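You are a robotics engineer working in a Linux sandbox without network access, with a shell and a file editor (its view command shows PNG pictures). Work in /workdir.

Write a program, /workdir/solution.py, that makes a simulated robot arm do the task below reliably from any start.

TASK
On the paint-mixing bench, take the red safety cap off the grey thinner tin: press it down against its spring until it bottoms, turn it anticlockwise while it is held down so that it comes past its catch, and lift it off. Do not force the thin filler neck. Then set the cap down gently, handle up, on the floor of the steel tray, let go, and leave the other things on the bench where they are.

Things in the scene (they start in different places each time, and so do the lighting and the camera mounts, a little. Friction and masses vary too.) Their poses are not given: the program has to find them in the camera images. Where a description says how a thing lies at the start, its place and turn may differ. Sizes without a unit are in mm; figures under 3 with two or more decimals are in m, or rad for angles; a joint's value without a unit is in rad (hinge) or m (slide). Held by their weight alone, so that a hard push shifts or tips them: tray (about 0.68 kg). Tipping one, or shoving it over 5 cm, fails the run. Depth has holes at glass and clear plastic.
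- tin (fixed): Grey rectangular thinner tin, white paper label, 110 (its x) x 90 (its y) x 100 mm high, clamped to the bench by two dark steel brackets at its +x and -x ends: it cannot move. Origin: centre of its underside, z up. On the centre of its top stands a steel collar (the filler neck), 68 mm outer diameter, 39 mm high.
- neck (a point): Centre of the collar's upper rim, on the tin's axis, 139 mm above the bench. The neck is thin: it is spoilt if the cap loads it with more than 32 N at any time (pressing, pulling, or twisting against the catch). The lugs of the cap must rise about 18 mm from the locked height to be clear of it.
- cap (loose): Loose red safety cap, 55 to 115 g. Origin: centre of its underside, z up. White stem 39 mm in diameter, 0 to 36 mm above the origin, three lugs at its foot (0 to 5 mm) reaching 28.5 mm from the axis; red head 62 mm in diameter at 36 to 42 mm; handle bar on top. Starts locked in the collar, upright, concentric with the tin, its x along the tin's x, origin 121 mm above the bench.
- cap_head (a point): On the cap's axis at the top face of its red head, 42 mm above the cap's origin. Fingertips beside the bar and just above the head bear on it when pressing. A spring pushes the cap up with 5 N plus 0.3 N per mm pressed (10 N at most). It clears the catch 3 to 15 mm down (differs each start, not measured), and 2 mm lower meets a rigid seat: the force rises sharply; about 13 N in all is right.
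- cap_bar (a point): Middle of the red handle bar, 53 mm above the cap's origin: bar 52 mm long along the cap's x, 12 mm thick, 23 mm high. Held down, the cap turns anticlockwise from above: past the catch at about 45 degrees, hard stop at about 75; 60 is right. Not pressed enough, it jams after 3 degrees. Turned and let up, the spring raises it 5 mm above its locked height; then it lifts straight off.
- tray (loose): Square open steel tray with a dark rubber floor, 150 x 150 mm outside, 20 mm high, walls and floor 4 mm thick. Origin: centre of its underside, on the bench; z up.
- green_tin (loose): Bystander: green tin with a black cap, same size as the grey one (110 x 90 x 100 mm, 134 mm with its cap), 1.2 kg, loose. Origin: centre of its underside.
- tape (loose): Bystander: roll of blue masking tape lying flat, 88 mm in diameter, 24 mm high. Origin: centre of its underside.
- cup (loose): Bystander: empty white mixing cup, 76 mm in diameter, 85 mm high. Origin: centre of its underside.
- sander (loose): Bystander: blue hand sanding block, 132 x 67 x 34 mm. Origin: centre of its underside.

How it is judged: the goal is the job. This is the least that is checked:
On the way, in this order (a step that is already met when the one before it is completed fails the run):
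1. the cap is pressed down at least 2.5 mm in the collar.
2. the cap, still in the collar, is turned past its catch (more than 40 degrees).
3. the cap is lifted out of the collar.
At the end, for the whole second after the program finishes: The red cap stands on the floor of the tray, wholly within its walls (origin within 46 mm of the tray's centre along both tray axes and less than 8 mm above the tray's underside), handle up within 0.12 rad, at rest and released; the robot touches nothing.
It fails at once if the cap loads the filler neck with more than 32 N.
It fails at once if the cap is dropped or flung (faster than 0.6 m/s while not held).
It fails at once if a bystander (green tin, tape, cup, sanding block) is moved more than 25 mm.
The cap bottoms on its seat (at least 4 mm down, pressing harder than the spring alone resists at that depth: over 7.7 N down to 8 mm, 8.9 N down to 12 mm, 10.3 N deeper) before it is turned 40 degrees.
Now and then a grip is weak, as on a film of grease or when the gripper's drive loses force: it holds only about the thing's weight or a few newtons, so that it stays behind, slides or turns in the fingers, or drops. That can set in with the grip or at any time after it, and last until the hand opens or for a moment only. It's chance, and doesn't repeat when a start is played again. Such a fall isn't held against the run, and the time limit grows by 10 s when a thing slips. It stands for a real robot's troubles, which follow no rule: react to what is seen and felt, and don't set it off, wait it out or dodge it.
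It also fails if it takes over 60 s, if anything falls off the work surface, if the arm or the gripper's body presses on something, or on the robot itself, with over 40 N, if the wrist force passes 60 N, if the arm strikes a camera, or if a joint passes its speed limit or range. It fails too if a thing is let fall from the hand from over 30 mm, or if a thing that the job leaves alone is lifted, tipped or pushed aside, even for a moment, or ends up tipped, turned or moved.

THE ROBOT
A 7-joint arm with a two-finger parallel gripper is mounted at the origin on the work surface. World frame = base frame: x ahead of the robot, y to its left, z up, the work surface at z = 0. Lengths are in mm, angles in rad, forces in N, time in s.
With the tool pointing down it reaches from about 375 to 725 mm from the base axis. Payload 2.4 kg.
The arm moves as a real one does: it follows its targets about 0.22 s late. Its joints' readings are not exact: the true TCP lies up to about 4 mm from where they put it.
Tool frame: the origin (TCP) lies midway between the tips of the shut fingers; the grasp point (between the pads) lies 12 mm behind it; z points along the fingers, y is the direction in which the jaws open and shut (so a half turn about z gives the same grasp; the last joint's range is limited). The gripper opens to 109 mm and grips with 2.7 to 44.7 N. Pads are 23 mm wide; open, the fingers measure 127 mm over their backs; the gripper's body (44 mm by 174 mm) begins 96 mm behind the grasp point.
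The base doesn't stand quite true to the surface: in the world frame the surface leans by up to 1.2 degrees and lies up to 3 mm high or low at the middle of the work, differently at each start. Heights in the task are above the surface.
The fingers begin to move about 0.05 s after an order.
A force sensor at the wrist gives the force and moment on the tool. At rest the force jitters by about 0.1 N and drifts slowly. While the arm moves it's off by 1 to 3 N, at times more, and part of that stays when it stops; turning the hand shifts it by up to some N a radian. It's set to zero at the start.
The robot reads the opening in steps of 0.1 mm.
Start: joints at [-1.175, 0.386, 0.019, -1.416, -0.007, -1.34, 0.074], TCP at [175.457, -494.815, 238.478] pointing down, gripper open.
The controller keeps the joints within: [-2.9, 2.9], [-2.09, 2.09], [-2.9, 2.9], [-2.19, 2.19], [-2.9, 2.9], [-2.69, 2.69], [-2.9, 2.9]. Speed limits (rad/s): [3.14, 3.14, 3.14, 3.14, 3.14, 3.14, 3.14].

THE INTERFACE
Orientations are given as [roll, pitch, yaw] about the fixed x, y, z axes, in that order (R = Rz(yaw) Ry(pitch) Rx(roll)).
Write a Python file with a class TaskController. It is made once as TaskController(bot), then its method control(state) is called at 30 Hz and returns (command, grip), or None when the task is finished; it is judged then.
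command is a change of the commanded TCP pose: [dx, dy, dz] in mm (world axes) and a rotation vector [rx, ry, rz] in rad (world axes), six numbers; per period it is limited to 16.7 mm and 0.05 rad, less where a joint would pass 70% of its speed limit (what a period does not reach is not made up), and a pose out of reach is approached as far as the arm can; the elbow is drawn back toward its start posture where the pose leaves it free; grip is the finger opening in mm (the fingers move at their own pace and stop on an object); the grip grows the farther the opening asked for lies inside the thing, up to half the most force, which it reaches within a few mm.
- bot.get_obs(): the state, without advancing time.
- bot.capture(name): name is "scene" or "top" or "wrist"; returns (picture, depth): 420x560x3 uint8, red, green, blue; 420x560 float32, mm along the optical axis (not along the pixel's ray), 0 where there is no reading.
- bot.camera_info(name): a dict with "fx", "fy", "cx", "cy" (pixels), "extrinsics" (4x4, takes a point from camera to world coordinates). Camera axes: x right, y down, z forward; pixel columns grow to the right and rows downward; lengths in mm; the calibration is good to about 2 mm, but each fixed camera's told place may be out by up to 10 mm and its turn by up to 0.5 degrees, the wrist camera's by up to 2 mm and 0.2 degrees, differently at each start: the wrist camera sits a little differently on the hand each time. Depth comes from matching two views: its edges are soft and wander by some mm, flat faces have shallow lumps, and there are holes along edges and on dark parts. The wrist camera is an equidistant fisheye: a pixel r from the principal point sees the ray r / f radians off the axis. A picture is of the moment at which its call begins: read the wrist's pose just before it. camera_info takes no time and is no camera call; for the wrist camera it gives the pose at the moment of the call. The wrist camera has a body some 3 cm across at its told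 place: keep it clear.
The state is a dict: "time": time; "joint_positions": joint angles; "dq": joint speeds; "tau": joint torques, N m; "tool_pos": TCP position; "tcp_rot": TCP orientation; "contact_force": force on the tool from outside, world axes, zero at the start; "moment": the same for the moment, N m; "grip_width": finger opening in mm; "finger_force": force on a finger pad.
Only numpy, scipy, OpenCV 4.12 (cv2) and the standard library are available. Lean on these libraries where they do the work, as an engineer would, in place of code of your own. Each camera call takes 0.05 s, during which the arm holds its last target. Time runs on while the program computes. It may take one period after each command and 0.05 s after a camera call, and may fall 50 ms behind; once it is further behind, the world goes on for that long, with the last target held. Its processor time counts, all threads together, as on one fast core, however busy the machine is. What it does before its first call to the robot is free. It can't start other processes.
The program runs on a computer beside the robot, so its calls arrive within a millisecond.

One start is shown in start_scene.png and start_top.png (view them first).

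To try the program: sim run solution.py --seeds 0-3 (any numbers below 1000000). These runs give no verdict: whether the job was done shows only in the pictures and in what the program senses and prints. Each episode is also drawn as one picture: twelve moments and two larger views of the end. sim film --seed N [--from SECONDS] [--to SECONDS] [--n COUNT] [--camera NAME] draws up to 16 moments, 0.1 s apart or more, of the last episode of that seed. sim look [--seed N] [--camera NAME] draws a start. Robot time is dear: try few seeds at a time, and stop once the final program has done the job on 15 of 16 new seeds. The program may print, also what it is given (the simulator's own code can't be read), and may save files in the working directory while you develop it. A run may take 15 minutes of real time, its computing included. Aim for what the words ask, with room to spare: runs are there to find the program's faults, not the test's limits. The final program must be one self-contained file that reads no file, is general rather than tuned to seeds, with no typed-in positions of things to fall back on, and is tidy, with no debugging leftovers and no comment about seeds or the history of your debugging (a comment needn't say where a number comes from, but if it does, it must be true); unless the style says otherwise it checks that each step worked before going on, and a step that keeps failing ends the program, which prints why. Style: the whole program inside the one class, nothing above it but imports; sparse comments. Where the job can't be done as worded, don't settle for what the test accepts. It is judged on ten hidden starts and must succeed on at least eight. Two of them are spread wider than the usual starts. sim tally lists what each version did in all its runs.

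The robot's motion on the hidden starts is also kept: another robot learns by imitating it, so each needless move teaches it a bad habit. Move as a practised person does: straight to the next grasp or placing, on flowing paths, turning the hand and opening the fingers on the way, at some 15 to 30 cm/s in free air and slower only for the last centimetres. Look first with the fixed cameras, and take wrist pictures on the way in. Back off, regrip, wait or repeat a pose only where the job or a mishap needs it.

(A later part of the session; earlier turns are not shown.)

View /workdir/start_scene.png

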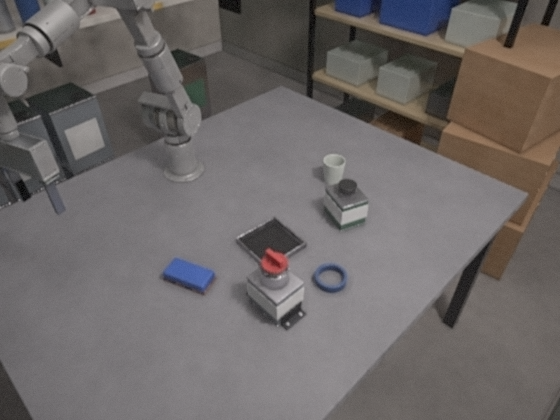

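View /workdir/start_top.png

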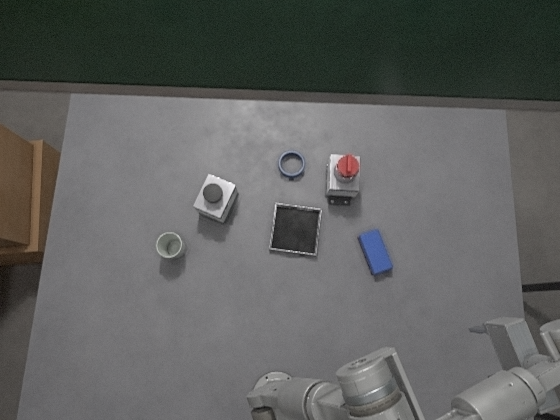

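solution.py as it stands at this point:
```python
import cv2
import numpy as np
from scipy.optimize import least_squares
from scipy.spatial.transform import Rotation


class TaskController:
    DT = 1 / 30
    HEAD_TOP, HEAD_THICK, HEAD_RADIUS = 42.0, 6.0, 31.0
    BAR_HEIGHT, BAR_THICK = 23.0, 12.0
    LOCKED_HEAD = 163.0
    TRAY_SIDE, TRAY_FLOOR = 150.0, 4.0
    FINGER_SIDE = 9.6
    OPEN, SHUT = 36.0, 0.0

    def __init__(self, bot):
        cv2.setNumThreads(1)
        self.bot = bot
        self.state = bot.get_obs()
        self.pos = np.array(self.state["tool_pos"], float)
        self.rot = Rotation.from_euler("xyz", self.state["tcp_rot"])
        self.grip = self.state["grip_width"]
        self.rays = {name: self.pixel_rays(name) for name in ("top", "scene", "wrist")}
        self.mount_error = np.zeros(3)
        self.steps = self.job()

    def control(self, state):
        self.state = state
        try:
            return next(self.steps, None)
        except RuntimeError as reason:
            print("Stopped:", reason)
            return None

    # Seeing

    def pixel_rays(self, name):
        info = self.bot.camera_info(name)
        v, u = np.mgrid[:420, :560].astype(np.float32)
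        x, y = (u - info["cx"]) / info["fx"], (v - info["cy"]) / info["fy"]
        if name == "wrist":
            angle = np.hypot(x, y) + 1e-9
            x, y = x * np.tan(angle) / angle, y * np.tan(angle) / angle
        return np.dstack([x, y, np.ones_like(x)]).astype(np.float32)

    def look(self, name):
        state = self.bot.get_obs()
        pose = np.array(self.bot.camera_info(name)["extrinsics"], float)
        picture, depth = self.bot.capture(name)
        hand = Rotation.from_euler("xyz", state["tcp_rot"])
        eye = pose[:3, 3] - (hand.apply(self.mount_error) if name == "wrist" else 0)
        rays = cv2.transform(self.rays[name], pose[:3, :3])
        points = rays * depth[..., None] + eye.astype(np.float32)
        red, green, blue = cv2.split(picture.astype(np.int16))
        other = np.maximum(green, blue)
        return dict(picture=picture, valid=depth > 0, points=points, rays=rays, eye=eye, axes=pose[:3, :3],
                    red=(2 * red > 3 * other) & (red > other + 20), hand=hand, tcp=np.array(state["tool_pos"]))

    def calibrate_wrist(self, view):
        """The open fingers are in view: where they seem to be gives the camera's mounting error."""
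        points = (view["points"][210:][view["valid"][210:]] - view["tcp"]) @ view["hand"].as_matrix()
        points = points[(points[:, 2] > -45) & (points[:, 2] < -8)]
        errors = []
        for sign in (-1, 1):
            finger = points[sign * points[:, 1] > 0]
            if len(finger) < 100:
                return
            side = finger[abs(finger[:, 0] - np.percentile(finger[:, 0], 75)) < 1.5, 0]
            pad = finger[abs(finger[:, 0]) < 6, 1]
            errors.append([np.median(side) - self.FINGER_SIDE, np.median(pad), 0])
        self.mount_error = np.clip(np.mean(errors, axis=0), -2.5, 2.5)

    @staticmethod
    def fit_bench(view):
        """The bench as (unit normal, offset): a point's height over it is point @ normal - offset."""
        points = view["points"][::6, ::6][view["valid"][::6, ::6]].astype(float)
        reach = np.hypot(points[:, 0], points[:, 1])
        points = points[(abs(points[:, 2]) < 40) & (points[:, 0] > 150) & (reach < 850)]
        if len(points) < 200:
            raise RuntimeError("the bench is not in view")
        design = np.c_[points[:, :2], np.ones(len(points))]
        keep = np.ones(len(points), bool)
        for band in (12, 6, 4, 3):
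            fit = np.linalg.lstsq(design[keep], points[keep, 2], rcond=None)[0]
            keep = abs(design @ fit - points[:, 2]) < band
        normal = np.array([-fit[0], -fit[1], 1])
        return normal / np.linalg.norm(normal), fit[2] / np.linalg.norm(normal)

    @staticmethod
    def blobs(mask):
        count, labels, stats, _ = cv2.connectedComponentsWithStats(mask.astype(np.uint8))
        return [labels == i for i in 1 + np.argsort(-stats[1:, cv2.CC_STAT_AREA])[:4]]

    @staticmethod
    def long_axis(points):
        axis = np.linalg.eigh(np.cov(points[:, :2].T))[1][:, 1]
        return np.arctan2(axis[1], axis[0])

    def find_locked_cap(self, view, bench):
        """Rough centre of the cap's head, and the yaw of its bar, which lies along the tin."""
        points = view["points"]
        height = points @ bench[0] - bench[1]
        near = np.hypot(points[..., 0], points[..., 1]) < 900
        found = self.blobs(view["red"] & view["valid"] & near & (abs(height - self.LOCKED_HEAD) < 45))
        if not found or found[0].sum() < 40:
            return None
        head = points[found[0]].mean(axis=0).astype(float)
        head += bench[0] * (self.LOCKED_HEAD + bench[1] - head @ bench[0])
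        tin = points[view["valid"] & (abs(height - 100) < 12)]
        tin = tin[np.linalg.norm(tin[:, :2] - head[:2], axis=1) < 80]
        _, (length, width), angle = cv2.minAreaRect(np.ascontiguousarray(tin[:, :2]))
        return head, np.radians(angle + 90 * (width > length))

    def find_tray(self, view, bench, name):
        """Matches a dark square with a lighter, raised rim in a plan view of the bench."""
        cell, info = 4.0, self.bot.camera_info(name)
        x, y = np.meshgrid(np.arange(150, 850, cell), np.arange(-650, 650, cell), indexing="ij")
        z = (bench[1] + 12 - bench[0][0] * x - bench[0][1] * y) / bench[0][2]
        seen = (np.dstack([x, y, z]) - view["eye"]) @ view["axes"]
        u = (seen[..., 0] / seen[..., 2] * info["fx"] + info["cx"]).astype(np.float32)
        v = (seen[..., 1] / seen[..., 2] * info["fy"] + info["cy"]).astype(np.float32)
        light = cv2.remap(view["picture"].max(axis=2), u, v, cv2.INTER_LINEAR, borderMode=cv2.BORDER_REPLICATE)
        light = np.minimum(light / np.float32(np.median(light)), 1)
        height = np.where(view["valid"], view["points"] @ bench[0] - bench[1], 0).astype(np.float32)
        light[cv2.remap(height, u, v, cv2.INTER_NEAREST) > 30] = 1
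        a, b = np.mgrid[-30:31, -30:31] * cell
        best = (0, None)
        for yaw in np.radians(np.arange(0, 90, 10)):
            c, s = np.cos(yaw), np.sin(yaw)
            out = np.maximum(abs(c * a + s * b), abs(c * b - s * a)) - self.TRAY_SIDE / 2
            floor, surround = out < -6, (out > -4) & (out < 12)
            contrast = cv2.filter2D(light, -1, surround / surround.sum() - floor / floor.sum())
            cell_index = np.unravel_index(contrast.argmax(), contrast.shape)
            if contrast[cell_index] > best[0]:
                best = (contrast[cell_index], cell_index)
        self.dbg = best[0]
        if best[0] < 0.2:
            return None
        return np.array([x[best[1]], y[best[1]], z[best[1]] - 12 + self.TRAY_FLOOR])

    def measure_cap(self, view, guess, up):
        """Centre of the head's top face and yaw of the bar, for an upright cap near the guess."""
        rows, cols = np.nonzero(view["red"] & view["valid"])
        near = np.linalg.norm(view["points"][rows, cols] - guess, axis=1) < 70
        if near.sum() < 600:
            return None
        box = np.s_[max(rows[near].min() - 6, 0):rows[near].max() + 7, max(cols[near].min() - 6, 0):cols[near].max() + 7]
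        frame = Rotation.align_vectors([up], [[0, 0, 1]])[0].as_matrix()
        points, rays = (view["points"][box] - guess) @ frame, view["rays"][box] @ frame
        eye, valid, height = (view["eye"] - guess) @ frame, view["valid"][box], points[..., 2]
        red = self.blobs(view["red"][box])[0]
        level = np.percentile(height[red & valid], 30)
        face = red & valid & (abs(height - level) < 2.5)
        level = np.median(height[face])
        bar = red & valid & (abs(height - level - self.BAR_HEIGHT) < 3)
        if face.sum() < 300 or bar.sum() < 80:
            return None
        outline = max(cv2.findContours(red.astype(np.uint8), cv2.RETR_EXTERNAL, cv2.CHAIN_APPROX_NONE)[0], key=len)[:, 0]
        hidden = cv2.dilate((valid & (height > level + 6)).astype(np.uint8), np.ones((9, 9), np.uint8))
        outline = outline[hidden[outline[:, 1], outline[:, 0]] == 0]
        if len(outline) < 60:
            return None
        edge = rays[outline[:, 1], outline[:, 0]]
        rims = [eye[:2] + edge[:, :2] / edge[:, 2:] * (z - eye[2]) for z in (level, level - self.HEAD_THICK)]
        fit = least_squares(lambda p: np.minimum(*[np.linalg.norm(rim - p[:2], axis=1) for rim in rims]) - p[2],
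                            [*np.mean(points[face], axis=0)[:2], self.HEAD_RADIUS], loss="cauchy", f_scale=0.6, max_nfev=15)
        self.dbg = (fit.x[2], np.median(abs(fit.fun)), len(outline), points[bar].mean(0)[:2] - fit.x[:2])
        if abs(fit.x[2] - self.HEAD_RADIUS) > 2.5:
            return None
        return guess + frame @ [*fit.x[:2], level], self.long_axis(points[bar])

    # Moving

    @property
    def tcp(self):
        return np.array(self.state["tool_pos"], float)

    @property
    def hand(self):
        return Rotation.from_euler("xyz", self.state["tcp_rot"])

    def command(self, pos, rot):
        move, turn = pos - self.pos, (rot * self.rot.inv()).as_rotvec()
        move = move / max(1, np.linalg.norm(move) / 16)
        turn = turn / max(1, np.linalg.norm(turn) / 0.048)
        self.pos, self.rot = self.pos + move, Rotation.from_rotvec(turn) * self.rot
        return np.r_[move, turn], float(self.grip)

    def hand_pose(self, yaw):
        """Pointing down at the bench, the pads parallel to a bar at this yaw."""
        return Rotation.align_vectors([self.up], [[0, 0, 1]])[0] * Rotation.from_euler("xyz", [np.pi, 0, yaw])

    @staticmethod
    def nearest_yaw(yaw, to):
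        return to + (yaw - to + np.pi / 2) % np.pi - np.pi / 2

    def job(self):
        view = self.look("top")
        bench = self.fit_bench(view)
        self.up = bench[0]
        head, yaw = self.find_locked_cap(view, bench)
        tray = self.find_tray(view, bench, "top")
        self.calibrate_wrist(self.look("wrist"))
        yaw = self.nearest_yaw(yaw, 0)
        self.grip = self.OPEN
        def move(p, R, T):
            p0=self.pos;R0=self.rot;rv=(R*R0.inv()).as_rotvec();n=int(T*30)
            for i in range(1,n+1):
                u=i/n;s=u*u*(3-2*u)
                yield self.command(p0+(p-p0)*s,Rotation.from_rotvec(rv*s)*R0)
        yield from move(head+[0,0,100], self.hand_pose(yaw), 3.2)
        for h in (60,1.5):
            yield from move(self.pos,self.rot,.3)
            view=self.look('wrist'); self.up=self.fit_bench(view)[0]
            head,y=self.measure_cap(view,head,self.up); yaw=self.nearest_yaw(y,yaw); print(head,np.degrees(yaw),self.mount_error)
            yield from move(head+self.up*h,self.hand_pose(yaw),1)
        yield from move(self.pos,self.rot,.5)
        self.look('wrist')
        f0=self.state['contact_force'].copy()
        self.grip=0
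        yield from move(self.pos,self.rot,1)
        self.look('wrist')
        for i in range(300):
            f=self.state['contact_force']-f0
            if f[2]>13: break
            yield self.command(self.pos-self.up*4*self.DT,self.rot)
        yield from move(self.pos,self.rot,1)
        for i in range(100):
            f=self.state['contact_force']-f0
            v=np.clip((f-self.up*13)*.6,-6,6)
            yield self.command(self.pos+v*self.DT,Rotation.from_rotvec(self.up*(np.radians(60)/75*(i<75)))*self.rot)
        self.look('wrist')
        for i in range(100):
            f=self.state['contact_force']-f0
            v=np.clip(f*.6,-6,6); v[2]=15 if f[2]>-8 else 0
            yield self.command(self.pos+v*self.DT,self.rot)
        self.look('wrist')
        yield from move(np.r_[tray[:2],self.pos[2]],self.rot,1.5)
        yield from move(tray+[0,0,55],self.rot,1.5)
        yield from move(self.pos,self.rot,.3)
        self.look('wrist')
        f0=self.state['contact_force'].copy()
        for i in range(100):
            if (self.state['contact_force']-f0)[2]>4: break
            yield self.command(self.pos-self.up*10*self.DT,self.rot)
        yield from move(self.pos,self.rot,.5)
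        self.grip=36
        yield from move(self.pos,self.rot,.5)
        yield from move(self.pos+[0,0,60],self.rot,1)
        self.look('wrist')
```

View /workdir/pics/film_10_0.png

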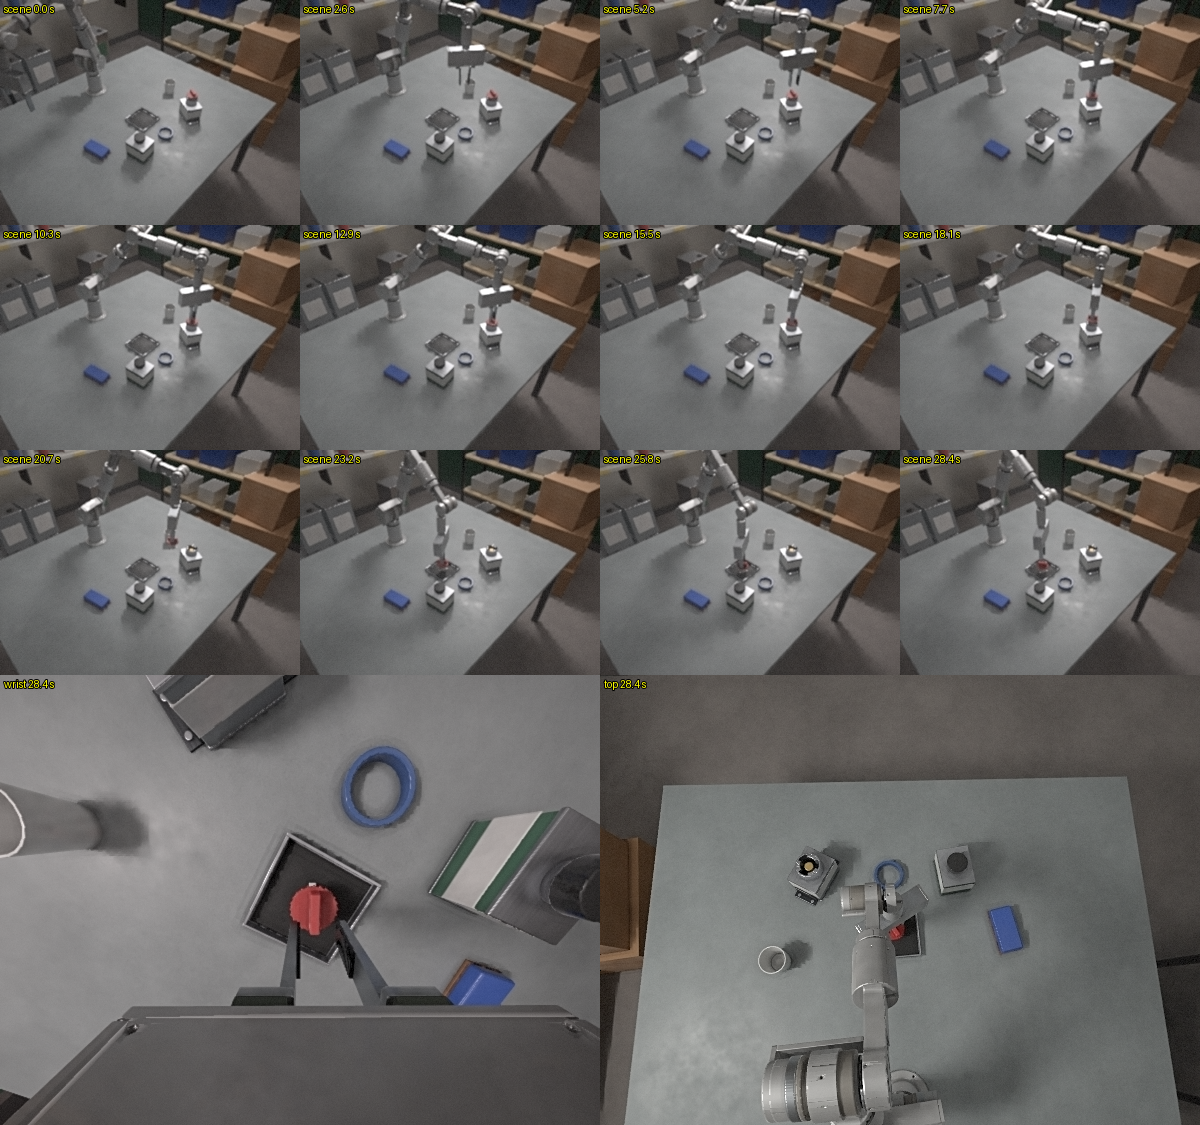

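```bash
cd /workdir; cat > fit.py <<'E'
import pickle,numpy as np
from scipy.optimize import least_squares
from scipy.spatial.transform import Rotation as Rot
np.set_printoptions(precision=2,suppress=True,linewidth=200)
L=[pickle.load(open(f'data/{n}.pkl','rb'))[0] for n in ('r17112829','r17123408')]
def sim(log,t1,t2):
    t=np.array([l[0]['time'] for l in log]);c=np.array([l[1] for l in log])
    a=b=log[0][0]['tool_pos'].copy();out=[b]
    for i in range(len(t)-1):
        dt=t[i+1]-t[i]
        a=a+(c[i]-a)*(1-np.exp(-dt/t1)); b=b+(a-b)*(1-np.exp(-dt/t2)); out.append(b)
    return np.array([l[0]['tool_pos'] for l in log])-np.array(out),t
def res(p):
    r=[]
    for log in L:
        e,t=sim(log,*p); e=e[(t<6.5)|((t>21)&(t<24))]; r.append((e-np.median(e,0)).ravel())
    return np.concatenate(r)
f=least_squares(res,[.1,.12]);print(f.x*100,np.std(f.fun))
for log in L:
    e,t=sim(log,*f.x); print(np.c_[t,e][:200:8]); print(log[0][0]['tool_pos']-[175.457,-494.815,238.478])
# kinematics
S=[l[0] for log in L for l in log[::10]]
def fk(q,p):
    R=np.eye(3);x=np.array([0,0,p[0]]);pts=[]
    R=Rot.from_euler('ZYZ',[q[0],q[1],q[2]]).as_matrix(); x=x+R@[p[4],0,p[1]]
    R=R@Rot.from_euler('Y',-q[3]).as_matrix(); x=x+R@[p[5],0,p[2]]
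    R=R@Rot.from_euler('ZY',[q[4],-q[5]]).as_matrix(); w=x; x=x+R@[p[6],0,p[3]]
    return x,R@Rot.from_euler('Z',q[6]).as_matrix(),w
f=least_squares(lambda p:np.concatenate([fk(s['joint_positions'],p)[0]-s['tool_pos'] for s in S]),[300,400,400,300,0,0,0]);print(f.x,np.std(f.fun))
for s in S[::25]: print(s['joint_positions'],(Rot.from_matrix(fk(s['joint_positions'],f.x)[1]).inv()*Rot.from_euler('xyz',s['tcp_rot'])).as_rotvec())
E
python3 fit.py
```

```text
[11.97 11.94] 1.224421840298129
[[ 0.    0.    0.    0.  ]
 [ 0.37 -2.08 -4.2   0.79]
 [ 0.63 -4.76 -5.61  1.18]
 [ 0.9  -2.82 -5.05  1.47]
 [ 1.17 -1.68 -4.83  1.71]
 [ 1.43 -1.48 -4.13  1.79]
 [ 1.7  -0.28 -2.69  1.58]
 [ 1.97 -2.67 -2.62  1.98]
 [ 2.23 -3.01 -2.53  2.44]
 [ 2.5  -2.33 -3.77  2.9 ]
 [ 2.77 -2.32 -1.92  3.24]
 [ 3.03 -2.44 -0.39  3.31]
 [ 3.3  -3.02  1.7   3.02]
 [ 3.57 -2.74 -0.61  2.4 ]
 [ 3.88 -2.58 -3.27  2.32]
 [ 4.15 -1.98 -3.1   1.03]
 [ 4.42 -2.51 -1.12 -0.06]
 [ 4.68 -2.68 -2.08  0.15]
 [ 4.95 -2.54 -2.64  1.05]
 [ 5.27 -2.39 -2.89  3.66]
 [ 5.53 -2.62 -2.97  3.3 ]
 [ 5.8  -2.49 -2.82  1.28]
 [ 6.07 -2.51 -2.85 -0.  ]
 [ 6.33 -2.42 -2.85  0.74]
 [ 6.65 -2.9  -3.04  0.72]]
[ 2.43  2.86 -1.22]
[[ 0.    0.    0.    0.  ]
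 [ 0.47 -1.48 -2.46  1.03]
 [ 0.73 -2.02 -2.71  0.63]
 [ 1.   -1.28 -2.19  0.42]
 [ 1.27 -0.89 -1.84  0.39]
 [ 1.53 -0.7  -1.56  0.45]
 [ 1.8  -0.73 -1.31  0.04]
 [ 2.07 -2.37 -1.36  1.19]
 [ 2.33 -2.89 -2.42  1.35]
 [ 2.6  -2.46 -2.22  1.51]
 [ 2.87 -0.75 -1.42  1.62]
 [ 3.13 -0.06  2.23  1.63]
 [ 3.4   0.37  3.08  1.44]
 [ 3.67 -0.03 -0.05  0.54]
 [ 3.98 -1.14 -0.98  0.77]
 [ 4.25 -0.51 -0.96  1.72]
 [ 4.52 -0.49 -0.99  0.63]
 [ 4.78 -0.52 -1.44 -0.28]
 [ 5.05 -0.59 -2.23 -0.45]
 [ 5.37 -0.53  1.17  1.33]
 [ 5.63 -0.12 -0.04  1.47]
 [ 5.9  -0.8  -2.11  0.17]
 [ 6.17 -0.96 -2.08 -0.99]
 [ 6.43 -0.69 -0.99 -0.22]
 [ 6.75 -1.18 -0.77 -0.21]]
[ 0.7   0.91 -0.24]
[-905.15  552.61  346.03 -672.64  -34.61  -24.98   11.48] 15.136188826803636
[-1.17  0.39  0.02 -1.42 -0.   -1.34  0.08] [ 0.   -0.    3.14]
[ 0.35  0.72  0.15 -1.04 -0.09 -1.38  0.97] [0.   0.   3.14]
[ 0.33  0.71  0.2  -1.07 -0.12 -1.36 -0.05] [0.   0.   3.14]
[ 0.13  0.46 -0.05 -1.91  0.05 -0.77 -0.51] [0.   0.   3.14]
[-0.14  0.67  0.16 -1.15 -0.1  -1.35 -0.43] [-0.    0.    3.14]
[-0.14  0.68  0.15 -1.18 -0.1  -1.29 -0.78] [ 0.   -0.    3.14]
[ 0.14  0.39  0.   -1.89  0.01 -0.88 -1.35] [0.   0.   3.14]
```

```bash
cd /workdir; cat > fit2.py <<'E'
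import pickle,numpy as np,itertools
from scipy.optimize import least_squares
from scipy.spatial.transform import Rotation as Rot
np.set_printoptions(precision=2,suppress=True,linewidth=200)
L=[pickle.load(open(f'data/{n}.pkl','rb'))[0] for n in ('r17112829','r17123408')]
S=[l[0] for log in L for l in log[::4]]
Q=np.array([s['joint_positions'] for s in S]);P=np.array([s['tool_pos'] for s in S]);RT=Rot.from_euler('xyz',[s['tcp_rot'] for s in S])
for sg in itertools.product((1,-1),repeat=3):
    q=Q*[1,1,sg[0],-1,sg[1],-1,sg[2]]
    R=[Rot.identity(len(q))]
    for i,a in enumerate('zyzyzyz'): R.append(R[-1]*Rot.from_euler(a,q[:,i:i+1]))
    d=(R[-1].inv()*RT); e=(d*d[0].inv()).magnitude().max()
    if e<.02:
        print(sg,e,d[0].as_rotvec())
        A=np.concatenate([r.as_matrix() for r in R],2).reshape(-1,24)
        x=np.linalg.lstsq(A,P.ravel(),rcond=1e-6)[0];print(x.reshape(8,3),np.std(A@x-P.ravel()))
E
python3 fit2.py
```

```text
(1, 1, 1) 1.0672942985767962e-15 [-0.    0.    3.14]
[[ -0.     0.   112.85]
 [  0.    31.84 112.85]
 [ -0.    31.84 233.82]
 [  0.   -31.62 233.82]
 [ -0.   -31.61 178.  ]
 [  0.   -18.03 178.  ]
 [ -0.   -18.03 169.26]
 [  0.     0.   169.26]] 8.149043603322728e-13
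```

```bash
cd /workdir; cat > solution.py <<'E'
import cv2
import numpy as np
from scipy.interpolate import BSpline
from scipy.optimize import least_squares
from scipy.spatial.transform import Rotation


class TaskController:
    """Presses, turns and lifts off the safety cap, then stands it in the tray.

    Units are mm, rad, N and s. A hand attitude is [tilt about x, tilt about y, yaw], zero pointing down.
    The steps are generators that yield one command per period and return what went wrong, if anything.
    """

    DT = 1 / 30
    TRIES = 5
    HOME_TARGET = np.array([175.457, -494.815, 238.478])
    SHOULDER_HEIGHT, UPPER_ARM, FOREARM, HAND_LENGTH = 226.0, 468.0, 356.0, 338.0
    FINGER_SIDE = 9.6
    HEAD_TOP, HEAD_THICK, HEAD_RADIUS, STEM_RADIUS = 42.0, 6.0, 31.0, 19.5
    BAR_LENGTH, BAR_THICK, BAR_HEIGHT = 52.0, 12.0, 23.0
    LOCKED_HEAD, NECK_HEIGHT = 163.0, 139.0
    TRAY_SIDE, TRAY_FLOOR = 150.0, 4.0
    BAR_OPENING, HEAD_OPENING, TIP_GAP = 36.0, 84.0, 1.5
    PRESS_FORCE, TURN = 13.0, np.radians(60)
    CELL, MAP_CORNER, MAP_SHAPE = 5.0, np.array([150.0, -650.0]), (150, 260)

    def __init__(self, bot):
        cv2.setNumThreads(1)
        self.bot = bot
        self.state = bot.get_obs()
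        # The arm rests a few mm off the target that the commands add to.
        self.pos = self.tcp + np.clip(self.HOME_TARGET - self.tcp, -5, 5)
        self.rot = self.hand
        self.attitude = np.array([0, 0, self.state["tcp_rot"][2]])
        self.grip = self.state["grip_width"]
        self.speed, self.period = 0.0, self.DT
        self.force, self.force_zero = np.zeros(3), np.zeros(3)
        self.mount_error = np.zeros(3)
        self.rays = {name: self.pixel_rays(name) for name in ("top", "scene", "wrist")}
        self.steps = self.job()

    def control(self, state):
        self.period = np.clip(state["time"] - self.state["time"], self.DT, 1.6 * self.DT)
        self.state = state
        self.force += 0.6 * (state["contact_force"] - self.force)
        try:
            return next(self.steps, None)
        except RuntimeError as reason:
            print("Stopped:", reason)
            return None

    # The job

    def job(self):
        self.survey()
        for _ in range(self.TRIES):
            trouble = yield from (self.move_by_bar() if self.axis @ self.up > 0.95 else self.move_by_head())
            if trouble:
                print(f"{self.state['time']:.1f} s: {trouble}")
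                yield from self.back_off()
            yield from self.find_cap_again()
            if self.stands_in_tray():
                print("Done: the cap stands in the tray.")
                return
        raise RuntimeError(f"the cap is not standing in the tray after {self.TRIES} tries")

    def survey(self):
        cap = tray = None
        for name in ("top", "scene"):
            view = self.look(name)
            bench = self.fit_bench(view)
            if cap is None:
                cap = self.find_locked_cap(view, bench)
            if tray is None:
                tray = self.find_tray(view, bench, name)
            if name == "top":
                self.up, self.bench_offset = bench
                self.overview = view["points"][::2, ::2][view["valid"][::2, ::2]]
            if cap is not None and tray is not None:
                break
        else:
            raise RuntimeError("the fixed cameras do not show the " + ("cap" if cap is None else "tray"))
        self.calibrate_wrist(self.look("wrist"))
        self.head, self.axis, self.tray = cap[0], self.up, tray
        self.yaw = self.nearest_yaw(cap[1], np.arctan2(self.head[1], self.head[0]) - self.TURN / 2)
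        self.locked_head = self.locked_yaw = None

    def move_by_bar(self):
        first_seen = self.head
        trouble = yield from self.reach_for_bar()
        if trouble:
            return trouble
        if self.locked_head is None:
            self.locked_head, self.locked_yaw = self.head, self.yaw
            # The cap has now been seen by both cameras, which shows the fixed camera's error.
            self.tray = self.tray + self.head - first_seen
            self.overview = self.overview + self.head - first_seen
        trouble = yield from self.close_on(self.BAR_THICK)
        if not trouble and self.in_collar():
            if abs(self.yaw - self.locked_yaw - self.TURN) > np.radians(7):
                trouble = (yield from self.press()) or (yield from self.turn())
            trouble = trouble or (yield from self.draw_out())
        return trouble or (yield from self.carry(self.attitude, self.HEAD_TOP + self.TIP_GAP, self.BAR_THICK))

    def reach_for_bar(self):
        def goal():
            return self.head + self.TIP_GAP * self.up, self.level_attitude(self.yaw)

        def watch():
            distance = np.linalg.norm(self.tcp - self.head)
            if marks and distance < marks[0]:
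                marks[:] = [mark for mark in marks if mark <= distance]
                view = self.look("wrist")
                self.up, self.bench_offset = self.fit_bench(view)
                seen = self.measure_upright_cap(view, self.head)
                if seen:
                    self.head = seen[0]
                    yaws.append(self.nearest_yaw(seen[1], self.yaw))
                    self.yaw = np.mean(yaws[-3:])
            if not marks and not yaws:
                return "the wrist camera does not show the cap"
            if distance < 40 and self.load @ self.up > 7:
                return "the fingers met something beside the cap"
            if distance > 60:
                self.force_zero += 0.1 * self.load

        marks = [260, 180, 125, 80]
        yaws = [] if self.locked_head is None else [self.yaw]
        self.grip = self.BAR_OPENING
        end, rise = goal()[0], (self.pos - self.head) @ self.up
        if np.linalg.norm(end - self.pos - rise * -self.up) < 12:
            route = [self.pos, end + 0.6 * rise * self.up, end]
        else:
            top = max(self.height(self.pos), self.NECK_HEIGHT + 30, self.height(end) + 50)
            top += 25 * (self.locked_head is None)
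            middle = self.at_height((self.pos + end) / 2, top)
            middle[:2] *= max(1, 440 / np.hypot(*middle[:2]))
            route = [self.pos, middle, self.at_height(end, top), end + 25 * self.up, end]
            if self.height(self.pos) < self.NECK_HEIGHT + 20:
                route.insert(1, self.at_height(self.pos, top))
        trouble = yield from self.travel(route, goal, watch=watch, end_speed=25)
        yield from self.hold(0.4, until=lambda: (self.tcp - end) @ self.up < 0 or np.linalg.norm(self.tcp - self.pos) < 5)
        return trouble

    def close_on(self, thickness):
        self.grip = 0
        zero = []
        for _ in range(30):
            width = self.state["grip_width"]
            if width > thickness + 3:
                zero.append(self.state["contact_force"])
            yield self.command(self.pos)
            if len(zero) > 2 and width < thickness + 6 and abs(self.state["grip_width"] - width) < 0.3:
                break
        self.force_zero = np.median(zero[-5:], axis=0) if zero else self.force_zero
        if not self.holds(thickness):
            return f"the fingers closed to {self.state['grip_width']:.1f} mm, not on the cap"

    def press(self):
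        self.push_error = 0.0
        levels = []
        for _ in range(150):
            yield self.command(self.pos + self.give_way() + self.push_step())
            levels.append((self.tcp - self.locked_head) @ self.up)
            depth = self.TIP_GAP - levels[-1]
            stalled = len(levels) > 3 and levels[-4] - levels[-1] < 0.2
            if depth > 3.5 and stalled and self.load @ self.up > self.PRESS_FORCE - 1:
                return None
            if depth > 26 or np.linalg.norm(self.load) > 24:
                break
        return "the cap did not bottom on its seat"

    def turn(self):
        seat, start, end = self.tcp @ self.up, self.attitude[2], self.locked_yaw + self.TURN
        torque_zero, rate = self.state["moment"] @ self.up, 0.0
        for _ in range(150):
            turned = self.attitude[2] - (self.rot * self.hand.inv()).as_rotvec() @ self.up
            if abs(end - turned) < np.radians(3.5):
                return None
            if abs(self.state["moment"] @ self.up - torque_zero) > 0.35 or np.linalg.norm(self.load) > 26:
                yield from self.relax()
                return "the cap jammed while being turned"
            if not self.holds(self.BAR_THICK):
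                return "the cap slipped while being turned"
            left = end - self.attitude[2]
            fastest = 0.45 if abs(turned - start) < np.radians(4) else 1.0
            rate = min(rate + 3 * self.DT, fastest, np.sqrt(6 * abs(left)))
            unseated = max(self.tcp @ self.up - seat - 0.6, 0)
            step = self.give_way() + self.push_step() - 6 * unseated * self.DT * self.up
            yield self.command(self.pos + step, self.attitude + [0, 0, np.clip(left, -rate * self.DT, rate * self.DT)])
        return "the cap did not come round"

    def draw_out(self):
        """Lets the spring up, then lifts slowly until the lugs are in the collar's slots."""
        gap = None
        for _ in range(120):
            rise = (self.tcp - self.locked_head) @ self.up - self.TIP_GAP
            if self.load @ self.up < -6:
                yield from self.relax()
                return "the cap is caught in the collar"
            if not self.holds(self.BAR_THICK):
                return "the cap slipped in the collar"
            if rise > 11:
                gap = self.gap_to_head(self.look("wrist"))
                return None if gap is not None and gap < self.TIP_GAP + 4 else "the cap stayed behind in the collar"
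            lifted = (self.pos - self.locked_head) @ self.up - self.TIP_GAP
            self.speed = min(self.speed + 300 * self.DT, 50 if lifted < 0 or rise > 6 else 28)
            yield self.command(self.pos + self.give_way() + self.speed * self.DT * self.up)
        return "the cap did not come up"

    def carry(self, attitude, hang, thickness):
        """Takes the held cap to the tray and sets it down; hang is how far its lowest point is below the TCP."""
        def goal():
            return self.at_height(self.tray + offset, self.TRAY_FLOOR + hang + slid + 3), attitude

        def watch():
            nonlocal slid
            if not self.holds(thickness, slack=8):
                return "the cap slipped out of the fingers"
            distance = np.linalg.norm(self.tcp - goal()[0])
            if marks and distance < marks[0]:
                marks[:] = [mark for mark in marks if mark <= distance]
                view = self.look("wrist")
                self.up, self.bench_offset = self.fit_bench(view)
                gap = self.gap_to_head(view) if by_bar else None
                slid = slid if gap is None else gap - self.TIP_GAP
            if distance < 40 and self.load @ self.up > 6:
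                return "down"
            self.force_zero += 0.1 * self.load

        by_bar, slid, marks = thickness == self.BAR_THICK, 0.0, [130, 60]
        offset = np.zeros(3) if by_bar else 12 * self.rotation(attitude).as_matrix()[:, 2]
        end, start = goal()[0], self.height(self.pos)
        top = max(self.NECK_HEIGHT + 20 + max(hang, self.HEAD_TOP), start + 20)
        if np.linalg.norm((end - self.pos)[:2]) < 70 and by_bar:
            top = start + 35
        route = [self.pos, self.at_height(self.pos, max(start + 1, top - 25)), self.at_height(self.pos, top),
                 self.at_height(end, top), end + 15 * self.up, end]
        trouble = yield from self.travel(route, goal, watch=watch, end_speed=12, turning=(0.2, 0.75))
        if trouble not in (None, "down"):
            return trouble
        return (yield from self.set_down(thickness, touching=trouble == "down"))

    def set_down(self, thickness, touching):
        lowest = self.height(self.pos) - 18
        while not touching:
            if not self.holds(thickness, slack=8):
                return "the cap slipped out of the fingers"
            if self.height(self.pos) < lowest:
                return "the cap did not meet the tray's floor"
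            yield self.command(self.pos - 12 * self.DT * self.up)
            touching = self.load @ self.up > 2.5
            if self.load @ self.up < 1:
                self.force_zero += 0.1 * self.load
        self.speed = 0.0
        yield self.command(self.pos + ((self.tcp - self.pos) @ self.up + 0.3) * self.up)
        self.head = self.tcp
        yield from self.let_go(thickness)
        yield from self.rise_by(55)

    def let_go(self, thickness):
        self.grip = self.BAR_OPENING if thickness == self.BAR_THICK else self.HEAD_OPENING
        yield from self.hold(0.8, until=lambda: self.state["grip_width"] > self.grip - 12)

    def stands_in_tray(self):
        off_floor = self.height(self.head) - self.HEAD_TOP - self.TRAY_FLOOR
        return self.axis @ self.up > 0.995 and abs(off_floor) < 3 and np.linalg.norm((self.head - self.tray)[:2]) < 36

    def in_collar(self):
        offset = self.head - self.locked_head
        return np.linalg.norm(offset[:2]) < 10 and offset @ self.up < 16

    def holds(self, thickness, slack=3.0):
        return abs(self.state["grip_width"] - thickness) < slack

    # Mishaps

    def back_off(self):
        yield from self.brake()
        if self.state["grip_width"] < 20 and self.locked_head is not None:
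            offset = self.tcp - self.locked_head
            if np.linalg.norm(offset[:2]) < 10 and offset @ self.up < 25:
                # Still at the collar: ease the spring or the cap to rest before opening.
                level = self.TIP_GAP + (5 if offset @ self.up > 6 else -1)
                if self.state["grip_width"] > 8:
                    end = self.pos + (level - (self.pos - self.locked_head) @ self.up) * self.up
                    yield from self.travel([self.pos, end], lambda: (end, self.attitude), top_speed=30)
                    yield from self.hold(0.2)
        yield from self.let_go(self.BAR_THICK if self.state["grip_width"] < 40 else 2 * self.HEAD_RADIUS)
        below = self.head if self.locked_head is None else self.locked_head
        yield from self.rise_by(max(self.height(below) + 45 - self.height(self.pos), 0))
        yield from self.hold(0.3)

    def find_cap_again(self):
        seen = self.measure_upright_cap(self.look("wrist"), self.head)
        if seen:
            self.head, self.axis = seen[0], self.up
            self.yaw = self.nearest_yaw(seen[1], self.attitude[2])
            return
        raise RuntimeError("lost")
        yield

    def move_by_head(self):
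        yield

    # Moving

    @property
    def tcp(self):
        return np.array(self.state["tool_pos"], float)

    @property
    def hand(self):
        return Rotation.from_euler("xyz", self.state["tcp_rot"])

    @property
    def load(self):
        return self.force - self.force_zero

    def height(self, point):
        return point @ self.up - self.bench_offset

    def at_height(self, point, height):
        return point + (height - self.height(point)) * self.up

    def level_attitude(self, yaw):
        return np.array([-self.up[1], self.up[0], yaw])

    @staticmethod
    def rotation(attitude):
        return Rotation.from_rotvec([*attitude[:2], 0]) * Rotation.from_euler("xyz", [np.pi, 0, attitude[2]])

    @staticmethod
    def nearest_yaw(yaw, to):
        return to + (yaw - to + np.pi / 2) % np.pi - np.pi / 2

    def command(self, pos, attitude=None):
        if attitude is not None:
            self.attitude = attitude
        move, turn = pos - self.pos, (self.rotation(self.attitude) * self.rot.inv()).as_rotvec()
        move = move / max(1, np.linalg.norm(move) / 16)
        turn = turn / max(1, np.linalg.norm(turn) / 0.048)
        self.velocity = move / self.period
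        self.pos, self.rot = self.pos + move, Rotation.from_rotvec(turn) * self.rot
        return np.r_[move, turn], float(self.grip)

    def hold(self, seconds, until=lambda: False):
        self.speed = 0.0
        for _ in range(round(seconds / self.DT)):
            if until():
                return
            yield self.command(self.pos)

    def brake(self):
        while np.linalg.norm(self.velocity) > 30:
            yield self.command(self.pos + 0.7 * self.velocity * self.DT)
        self.speed = 0.0

    def relax(self):
        """Takes back the part of the last commands that the arm could not follow."""
        attitude = self.attitude - [0, 0, (self.rot * self.hand.inv()).as_rotvec() @ self.up]
        yield self.command(self.tcp, attitude)
        yield self.command(self.pos)
        yield from self.hold(0.2)

    def rise_by(self, rise):
        if rise > 1:
            end = self.pos + rise * self.up
            yield from self.travel([self.pos, end], lambda: (end, self.attitude))
            yield from self.hold(0.4, until=lambda: (self.pos - self.tcp) @ self.up < 12)

    def travel(self, route, goal, watch=lambda: None, top_speed=280, end_speed=0, turning=(0, 0.8)):
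        """Follows a spline through the route, easing toward goal(), which pictures may move on the way."""
        degree = min(2, len(route) - 1)
        knots = np.r_[[0] * degree, np.linspace(0, 1, len(route) - degree + 1), [1] * degree]
        curve = BSpline(knots, np.array(route), degree)(np.linspace(0, 1, 300))
        along = np.r_[0, np.cumsum(np.linalg.norm(np.diff(curve, axis=0), axis=1))]
        length, start, attitude = along[-1] + 1e-6, self.attitude, goal()[1]
        turn_time = 1.5 * np.linalg.norm(attitude - start) / 1.2
        turn_speed = length * (turning[1] - turning[0]) / max(turn_time, 1e-3)
        done, shift = 0.0, np.zeros(3)
        while True:
            trouble = watch()
            if trouble:
                return trouble
            end, wanted = goal()
            share = np.clip((done / length - turning[0]) / (turning[1] - turning[0]), 0, 1)
            braking = np.sqrt(end_speed ** 2 + 2 * 350 * (length - done))
            self.speed = min(self.speed + 600 * self.period, top_speed, braking, 12 + 6 * (length - done) + end_speed,
                             turn_speed if share < 1 else np.inf)
            done = min(done + self.speed * self.period, length)
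            shift += np.clip(0.25 * (end - curve[-1] - shift), -3, 3)
            attitude = attitude + np.clip(0.25 * (wanted - attitude), -0.03, 0.03)
            point = np.array([np.interp(done, along, curve[:, i]) for i in range(3)])
            share = np.clip((done / length - turning[0]) / (turning[1] - turning[0]), 0, 1)
            yield self.command(point + shift, start + (attitude - start) * share ** 2 * (3 - 2 * share))
            if done >= length and np.linalg.norm(end - self.pos) < 0.5:
                return None

    def give_way(self):
        """A sideways step that takes the side load off the collar."""
        side = self.load - (self.load @ self.up) * self.up
        size = np.linalg.norm(side) + 1e-9
        return side / size * np.clip(0.9 * (size - 0.7), 0, 6) * self.DT

    def push_step(self):
        """A step along the tin's axis that brings the pressing force to its target."""
        error = self.PRESS_FORCE - self.load @ self.up
        gain = 1.7 if error > 2 else 0.9
        step = np.clip(gain * error, -10, 12) * self.DT + 0.13 * (error - self.push_error)
        self.push_error = error
        return -step * self.up

    # Seeing

    def pixel_rays(self, name):
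        info = self.bot.camera_info(name)
        v, u = np.mgrid[:420, :560].astype(np.float32)
        x, y = (u - info["cx"]) / info["fx"], (v - info["cy"]) / info["fy"]
        if name == "wrist":
            angle = np.hypot(x, y) + 1e-9
            x, y = x * np.tan(angle) / angle, y * np.tan(angle) / angle
        return np.dstack([x, y, np.ones_like(x)]).astype(np.float32)

    def look(self, name):
        state = self.bot.get_obs()
        pose = np.array(self.bot.camera_info(name)["extrinsics"], float)
        picture, depth = self.bot.capture(name)
        hand = Rotation.from_euler("xyz", state["tcp_rot"]).as_matrix()
        if name == "wrist":
            pose[:3, 3] -= hand @ self.mount_error
        points = cv2.transform(cv2.multiply(self.rays[name], cv2.merge([depth] * 3)), pose[:3])
        red, green, blue = cv2.split(picture)
        other = cv2.max(green, blue)
        excess = cv2.subtract(red, other)
        return dict(picture=picture, valid=depth > 0, points=points, red=(excess > other // 2) & (excess > 20),
                    eye=pose[:3, 3], axes=pose[:3, :3], hand=hand, tcp=np.array(state["tool_pos"]))

    def calibrate_wrist(self, view):
        """Where the open fingers seem to be gives the wrist camera's mounting error."""
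        points = (view["points"][210:][view["valid"][210:]] - view["tcp"]) @ view["hand"]
        points = points[(points[:, 2] > -45) & (points[:, 2] < -8)]
        errors = []
        for sign in (-1, 1):
            finger = points[sign * points[:, 1] > 0]
            if len(finger) < 100:
                return
            side = finger[abs(finger[:, 0] - np.percentile(finger[:, 0], 75)) < 1.5, 0]
            pad = finger[abs(finger[:, 0]) < 6, 1]
            errors.append([np.median(side) - self.FINGER_SIDE, np.median(pad), 0])
        self.mount_error = np.clip(np.mean(errors, axis=0), -2.5, 2.5)

    def fit_bench(self, view):
        """The bench as (unit normal, offset): a point's height over it is point @ normal - offset."""
        points = view["points"][::6, ::6][view["valid"][::6, ::6]].astype(float)
        points = points[(abs(points[:, 2]) < 40) & (points[:, 0] > 150) & (np.hypot(points[:, 0], points[:, 1]) < 850)]
        if len(points) < 200:
            raise RuntimeError("the bench is not in view")
        design = np.c_[points[:, :2], np.ones(len(points))]
        keep = np.ones(len(points), bool)
        for band in (12, 6, 3, 2, 2):
            fit = np.linalg.lstsq(design[keep], points[keep, 2], rcond=None)[0]
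            keep = abs(design @ fit - points[:, 2]) < band
        normal = np.array([-fit[0], -fit[1], 1])
        return normal / np.linalg.norm(normal), fit[2] / np.linalg.norm(normal)

    @staticmethod
    def largest_blob(mask):
        count, labels, stats, _ = cv2.connectedComponentsWithStats(mask.astype(np.uint8))
        return labels == 1 + stats[1:, cv2.CC_STAT_AREA].argmax() if count > 1 else mask

    def find_locked_cap(self, view, bench):
        """Rough centre of the cap's head, and the yaw of its bar, which lies along the tin."""
        points = view["points"]
        height = points @ bench[0].astype(np.float32) - bench[1]
        near = np.hypot(points[..., 0], points[..., 1]) < 900
        cap = self.largest_blob(view["red"] & view["valid"] & near & (abs(height - self.LOCKED_HEAD) < 45))
        if cap.sum() < 40:
            return None
        head = points[cap].mean(axis=0).astype(float)
        head += bench[0] * (self.LOCKED_HEAD + bench[1] - head @ bench[0])
        tin = points[view["valid"] & (abs(height - 100) < 12)]
        tin = tin[np.linalg.norm(tin[:, :2] - head[:2], axis=1) < 80]
        if len(tin) < 40:
            return None
        _, (length, width), angle = cv2.minAreaRect(np.ascontiguousarray(tin[:, :2]))
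        return head, np.radians(angle + 90 * (width > length))

    def find_tray(self, view, bench, name):
        """Matches a low, dark square with a lighter surround in a plan view of the bench."""
        info = self.bot.camera_info(name)
        x, y = np.indices(self.MAP_SHAPE) * self.CELL + self.MAP_CORNER[:, None, None]
        z = (bench[1] - bench[0][0] * x - bench[0][1] * y) / bench[0][2]
        seen = (np.dstack([x, y, z + 12]) - view["eye"]) @ view["axes"]
        u = (seen[..., 0] / seen[..., 2] * info["fx"] + info["cx"]).astype(np.float32)
        v = (seen[..., 1] / seen[..., 2] * info["fy"] + info["cy"]).astype(np.float32)
        light = cv2.remap(view["picture"], u, v, cv2.INTER_LINEAR, borderMode=cv2.BORDER_REPLICATE).max(axis=2)
        light = np.minimum(light / np.float32(np.median(light)), 1)
        height = cv2.remap(view["points"], u, v, cv2.INTER_NEAREST)[..., 2] - z
        light[(abs(height) > 30) & (cv2.remap(view["valid"].astype(np.uint8), u, v, cv2.INTER_NEAREST) > 0)] = 1
        a, b = np.mgrid[-24:25, -24:25] * self.CELL
        scores = []
        for yaw in np.radians(np.arange(0, 90, 10)):
            c, s = np.cos(yaw), np.sin(yaw)
            outside = np.maximum(abs(c * a + s * b), abs(c * b - s * a)) - self.TRAY_SIDE / 2
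            floor, surround = outside < -6, (outside > -4) & (outside < 12)
            scores.append(cv2.filter2D(light, -1, surround / surround.sum() - floor / floor.sum()))
        score = np.max(scores, axis=0)
        best = np.unravel_index(score.argmax(), score.shape)
        return np.array([x[best], y[best], z[best]]) if score[best] > 0.2 else None

    def measure_upright_cap(self, view, guess):
        """Centre of the head's top face and yaw of the bar, if an upright cap is near the guess."""
        rows, cols = np.nonzero(view["red"] & view["valid"])
        near = np.linalg.norm(view["points"][rows, cols] - guess, axis=1) < 70
        if near.sum() < 600:
            return None
        rows, cols = rows[near], cols[near]
        box = np.s_[max(rows.min() - 6, 0):rows.max() + 7, max(cols.min() - 6, 0):cols.max() + 7]
        frame = Rotation.from_rotvec(self.level_attitude(0)).as_matrix()
        points, eye = (view["points"][box] - guess) @ frame, (view["eye"] - guess) @ frame
        valid, height, red = view["valid"][box], points[..., 2], self.largest_blob(view["red"][box])
        if (red & valid).sum() < 500:
            return None
        face = red & valid & (abs(height - np.percentile(height[red & valid], 30)) < 2.5)
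        level = np.median(height[face])
        bar = red & valid & (abs(height - level - self.BAR_HEIGHT) < 3)
        if face.sum() < 0.4 * (red & valid).sum() or bar.sum() < 80:
            return None
        outline = max(cv2.findContours(red.astype(np.uint8), cv2.RETR_EXTERNAL, cv2.CHAIN_APPROX_NONE)[0], key=len)[:, 0]
        hidden = cv2.dilate((valid & (height > level + 6)).astype(np.uint8), np.ones((9, 9), np.uint8))
        outline = outline[hidden[outline[:, 1], outline[:, 0]] == 0]
        if len(outline) < 60:
            return None
        edge = self.rays["wrist"][box][outline[:, 1], outline[:, 0]] @ view["axes"].T @ frame
        rims = [eye[:2] + edge[:, :2] / edge[:, 2:] * (z - eye[2]) for z in (level, level - self.HEAD_THICK)]
        circle = least_squares(lambda p: np.minimum(*[np.linalg.norm(rim - p[:2], axis=1) for rim in rims]) - p[2],
                               [*points[face].mean(axis=0)[:2], self.HEAD_RADIUS],
                               loss="cauchy", f_scale=0.6, max_nfev=15).x
        if abs(circle[2] - self.HEAD_RADIUS) > 2.5:
            return None
        along = np.linalg.eigh(np.cov(points[bar][:, :2].T))[1][:, 1]
        return guess + frame @ [*circle[:2], level], np.arctan2(along[1], along[0])

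    def gap_to_head(self, view):
        """How far the head of the cap held by its bar is below the fingertips."""
        x, y, z = ((view["points"][view["red"] & view["valid"]] - view["tcp"]) @ view["hand"]).T
        face = (np.hypot(x, y) < self.HEAD_RADIUS - 3) & (abs(y) > 9) & (z > -5) & (z < 40)
        return np.median(z[face]) if face.sum() > 60 else None
E
cat > run.sh <<'E'
cat solution.py devtail.py $2 > dev.py; sim run dev.py --seeds $1
E
sh run.sh 2-4
```

```text
seed 2: ran (12.03 s)
  peaks (forces smoothed over 0.04 s; joint_speed as a share of its limit): {'wrist_N': 17.13, 'joint_speed': 0.3}
  printed:
    Done: the cap stands in the tray.
    log r17626172 t=10.68
seed 3: ran (12.2 s)
  peaks (forces smoothed over 0.04 s; joint_speed as a share of its limit): {'wrist_N': 17.66, 'joint_speed': 0.3}
  printed:
    Done: the cap stands in the tray.
    log r17597539 t=10.85
seed 4: ran (12.47 s, 0.14 s of it while the program computed)
  peaks (forces smoothed over 0.04 s; joint_speed as a share of its limit): {'wrist_N': 18.4, 'joint_speed': 0.3}
  printed:
    Done: the cap stands in the tray.
    log r17597497 t=11.04
seed 2 drawn, picture: /workdir/pics/film_13_2.png
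seed 3 drawn, picture: /workdir/pics/film_13_3.png
seed 4 drawn, picture: /workdir/pics/film_13_4.png
3 run
```

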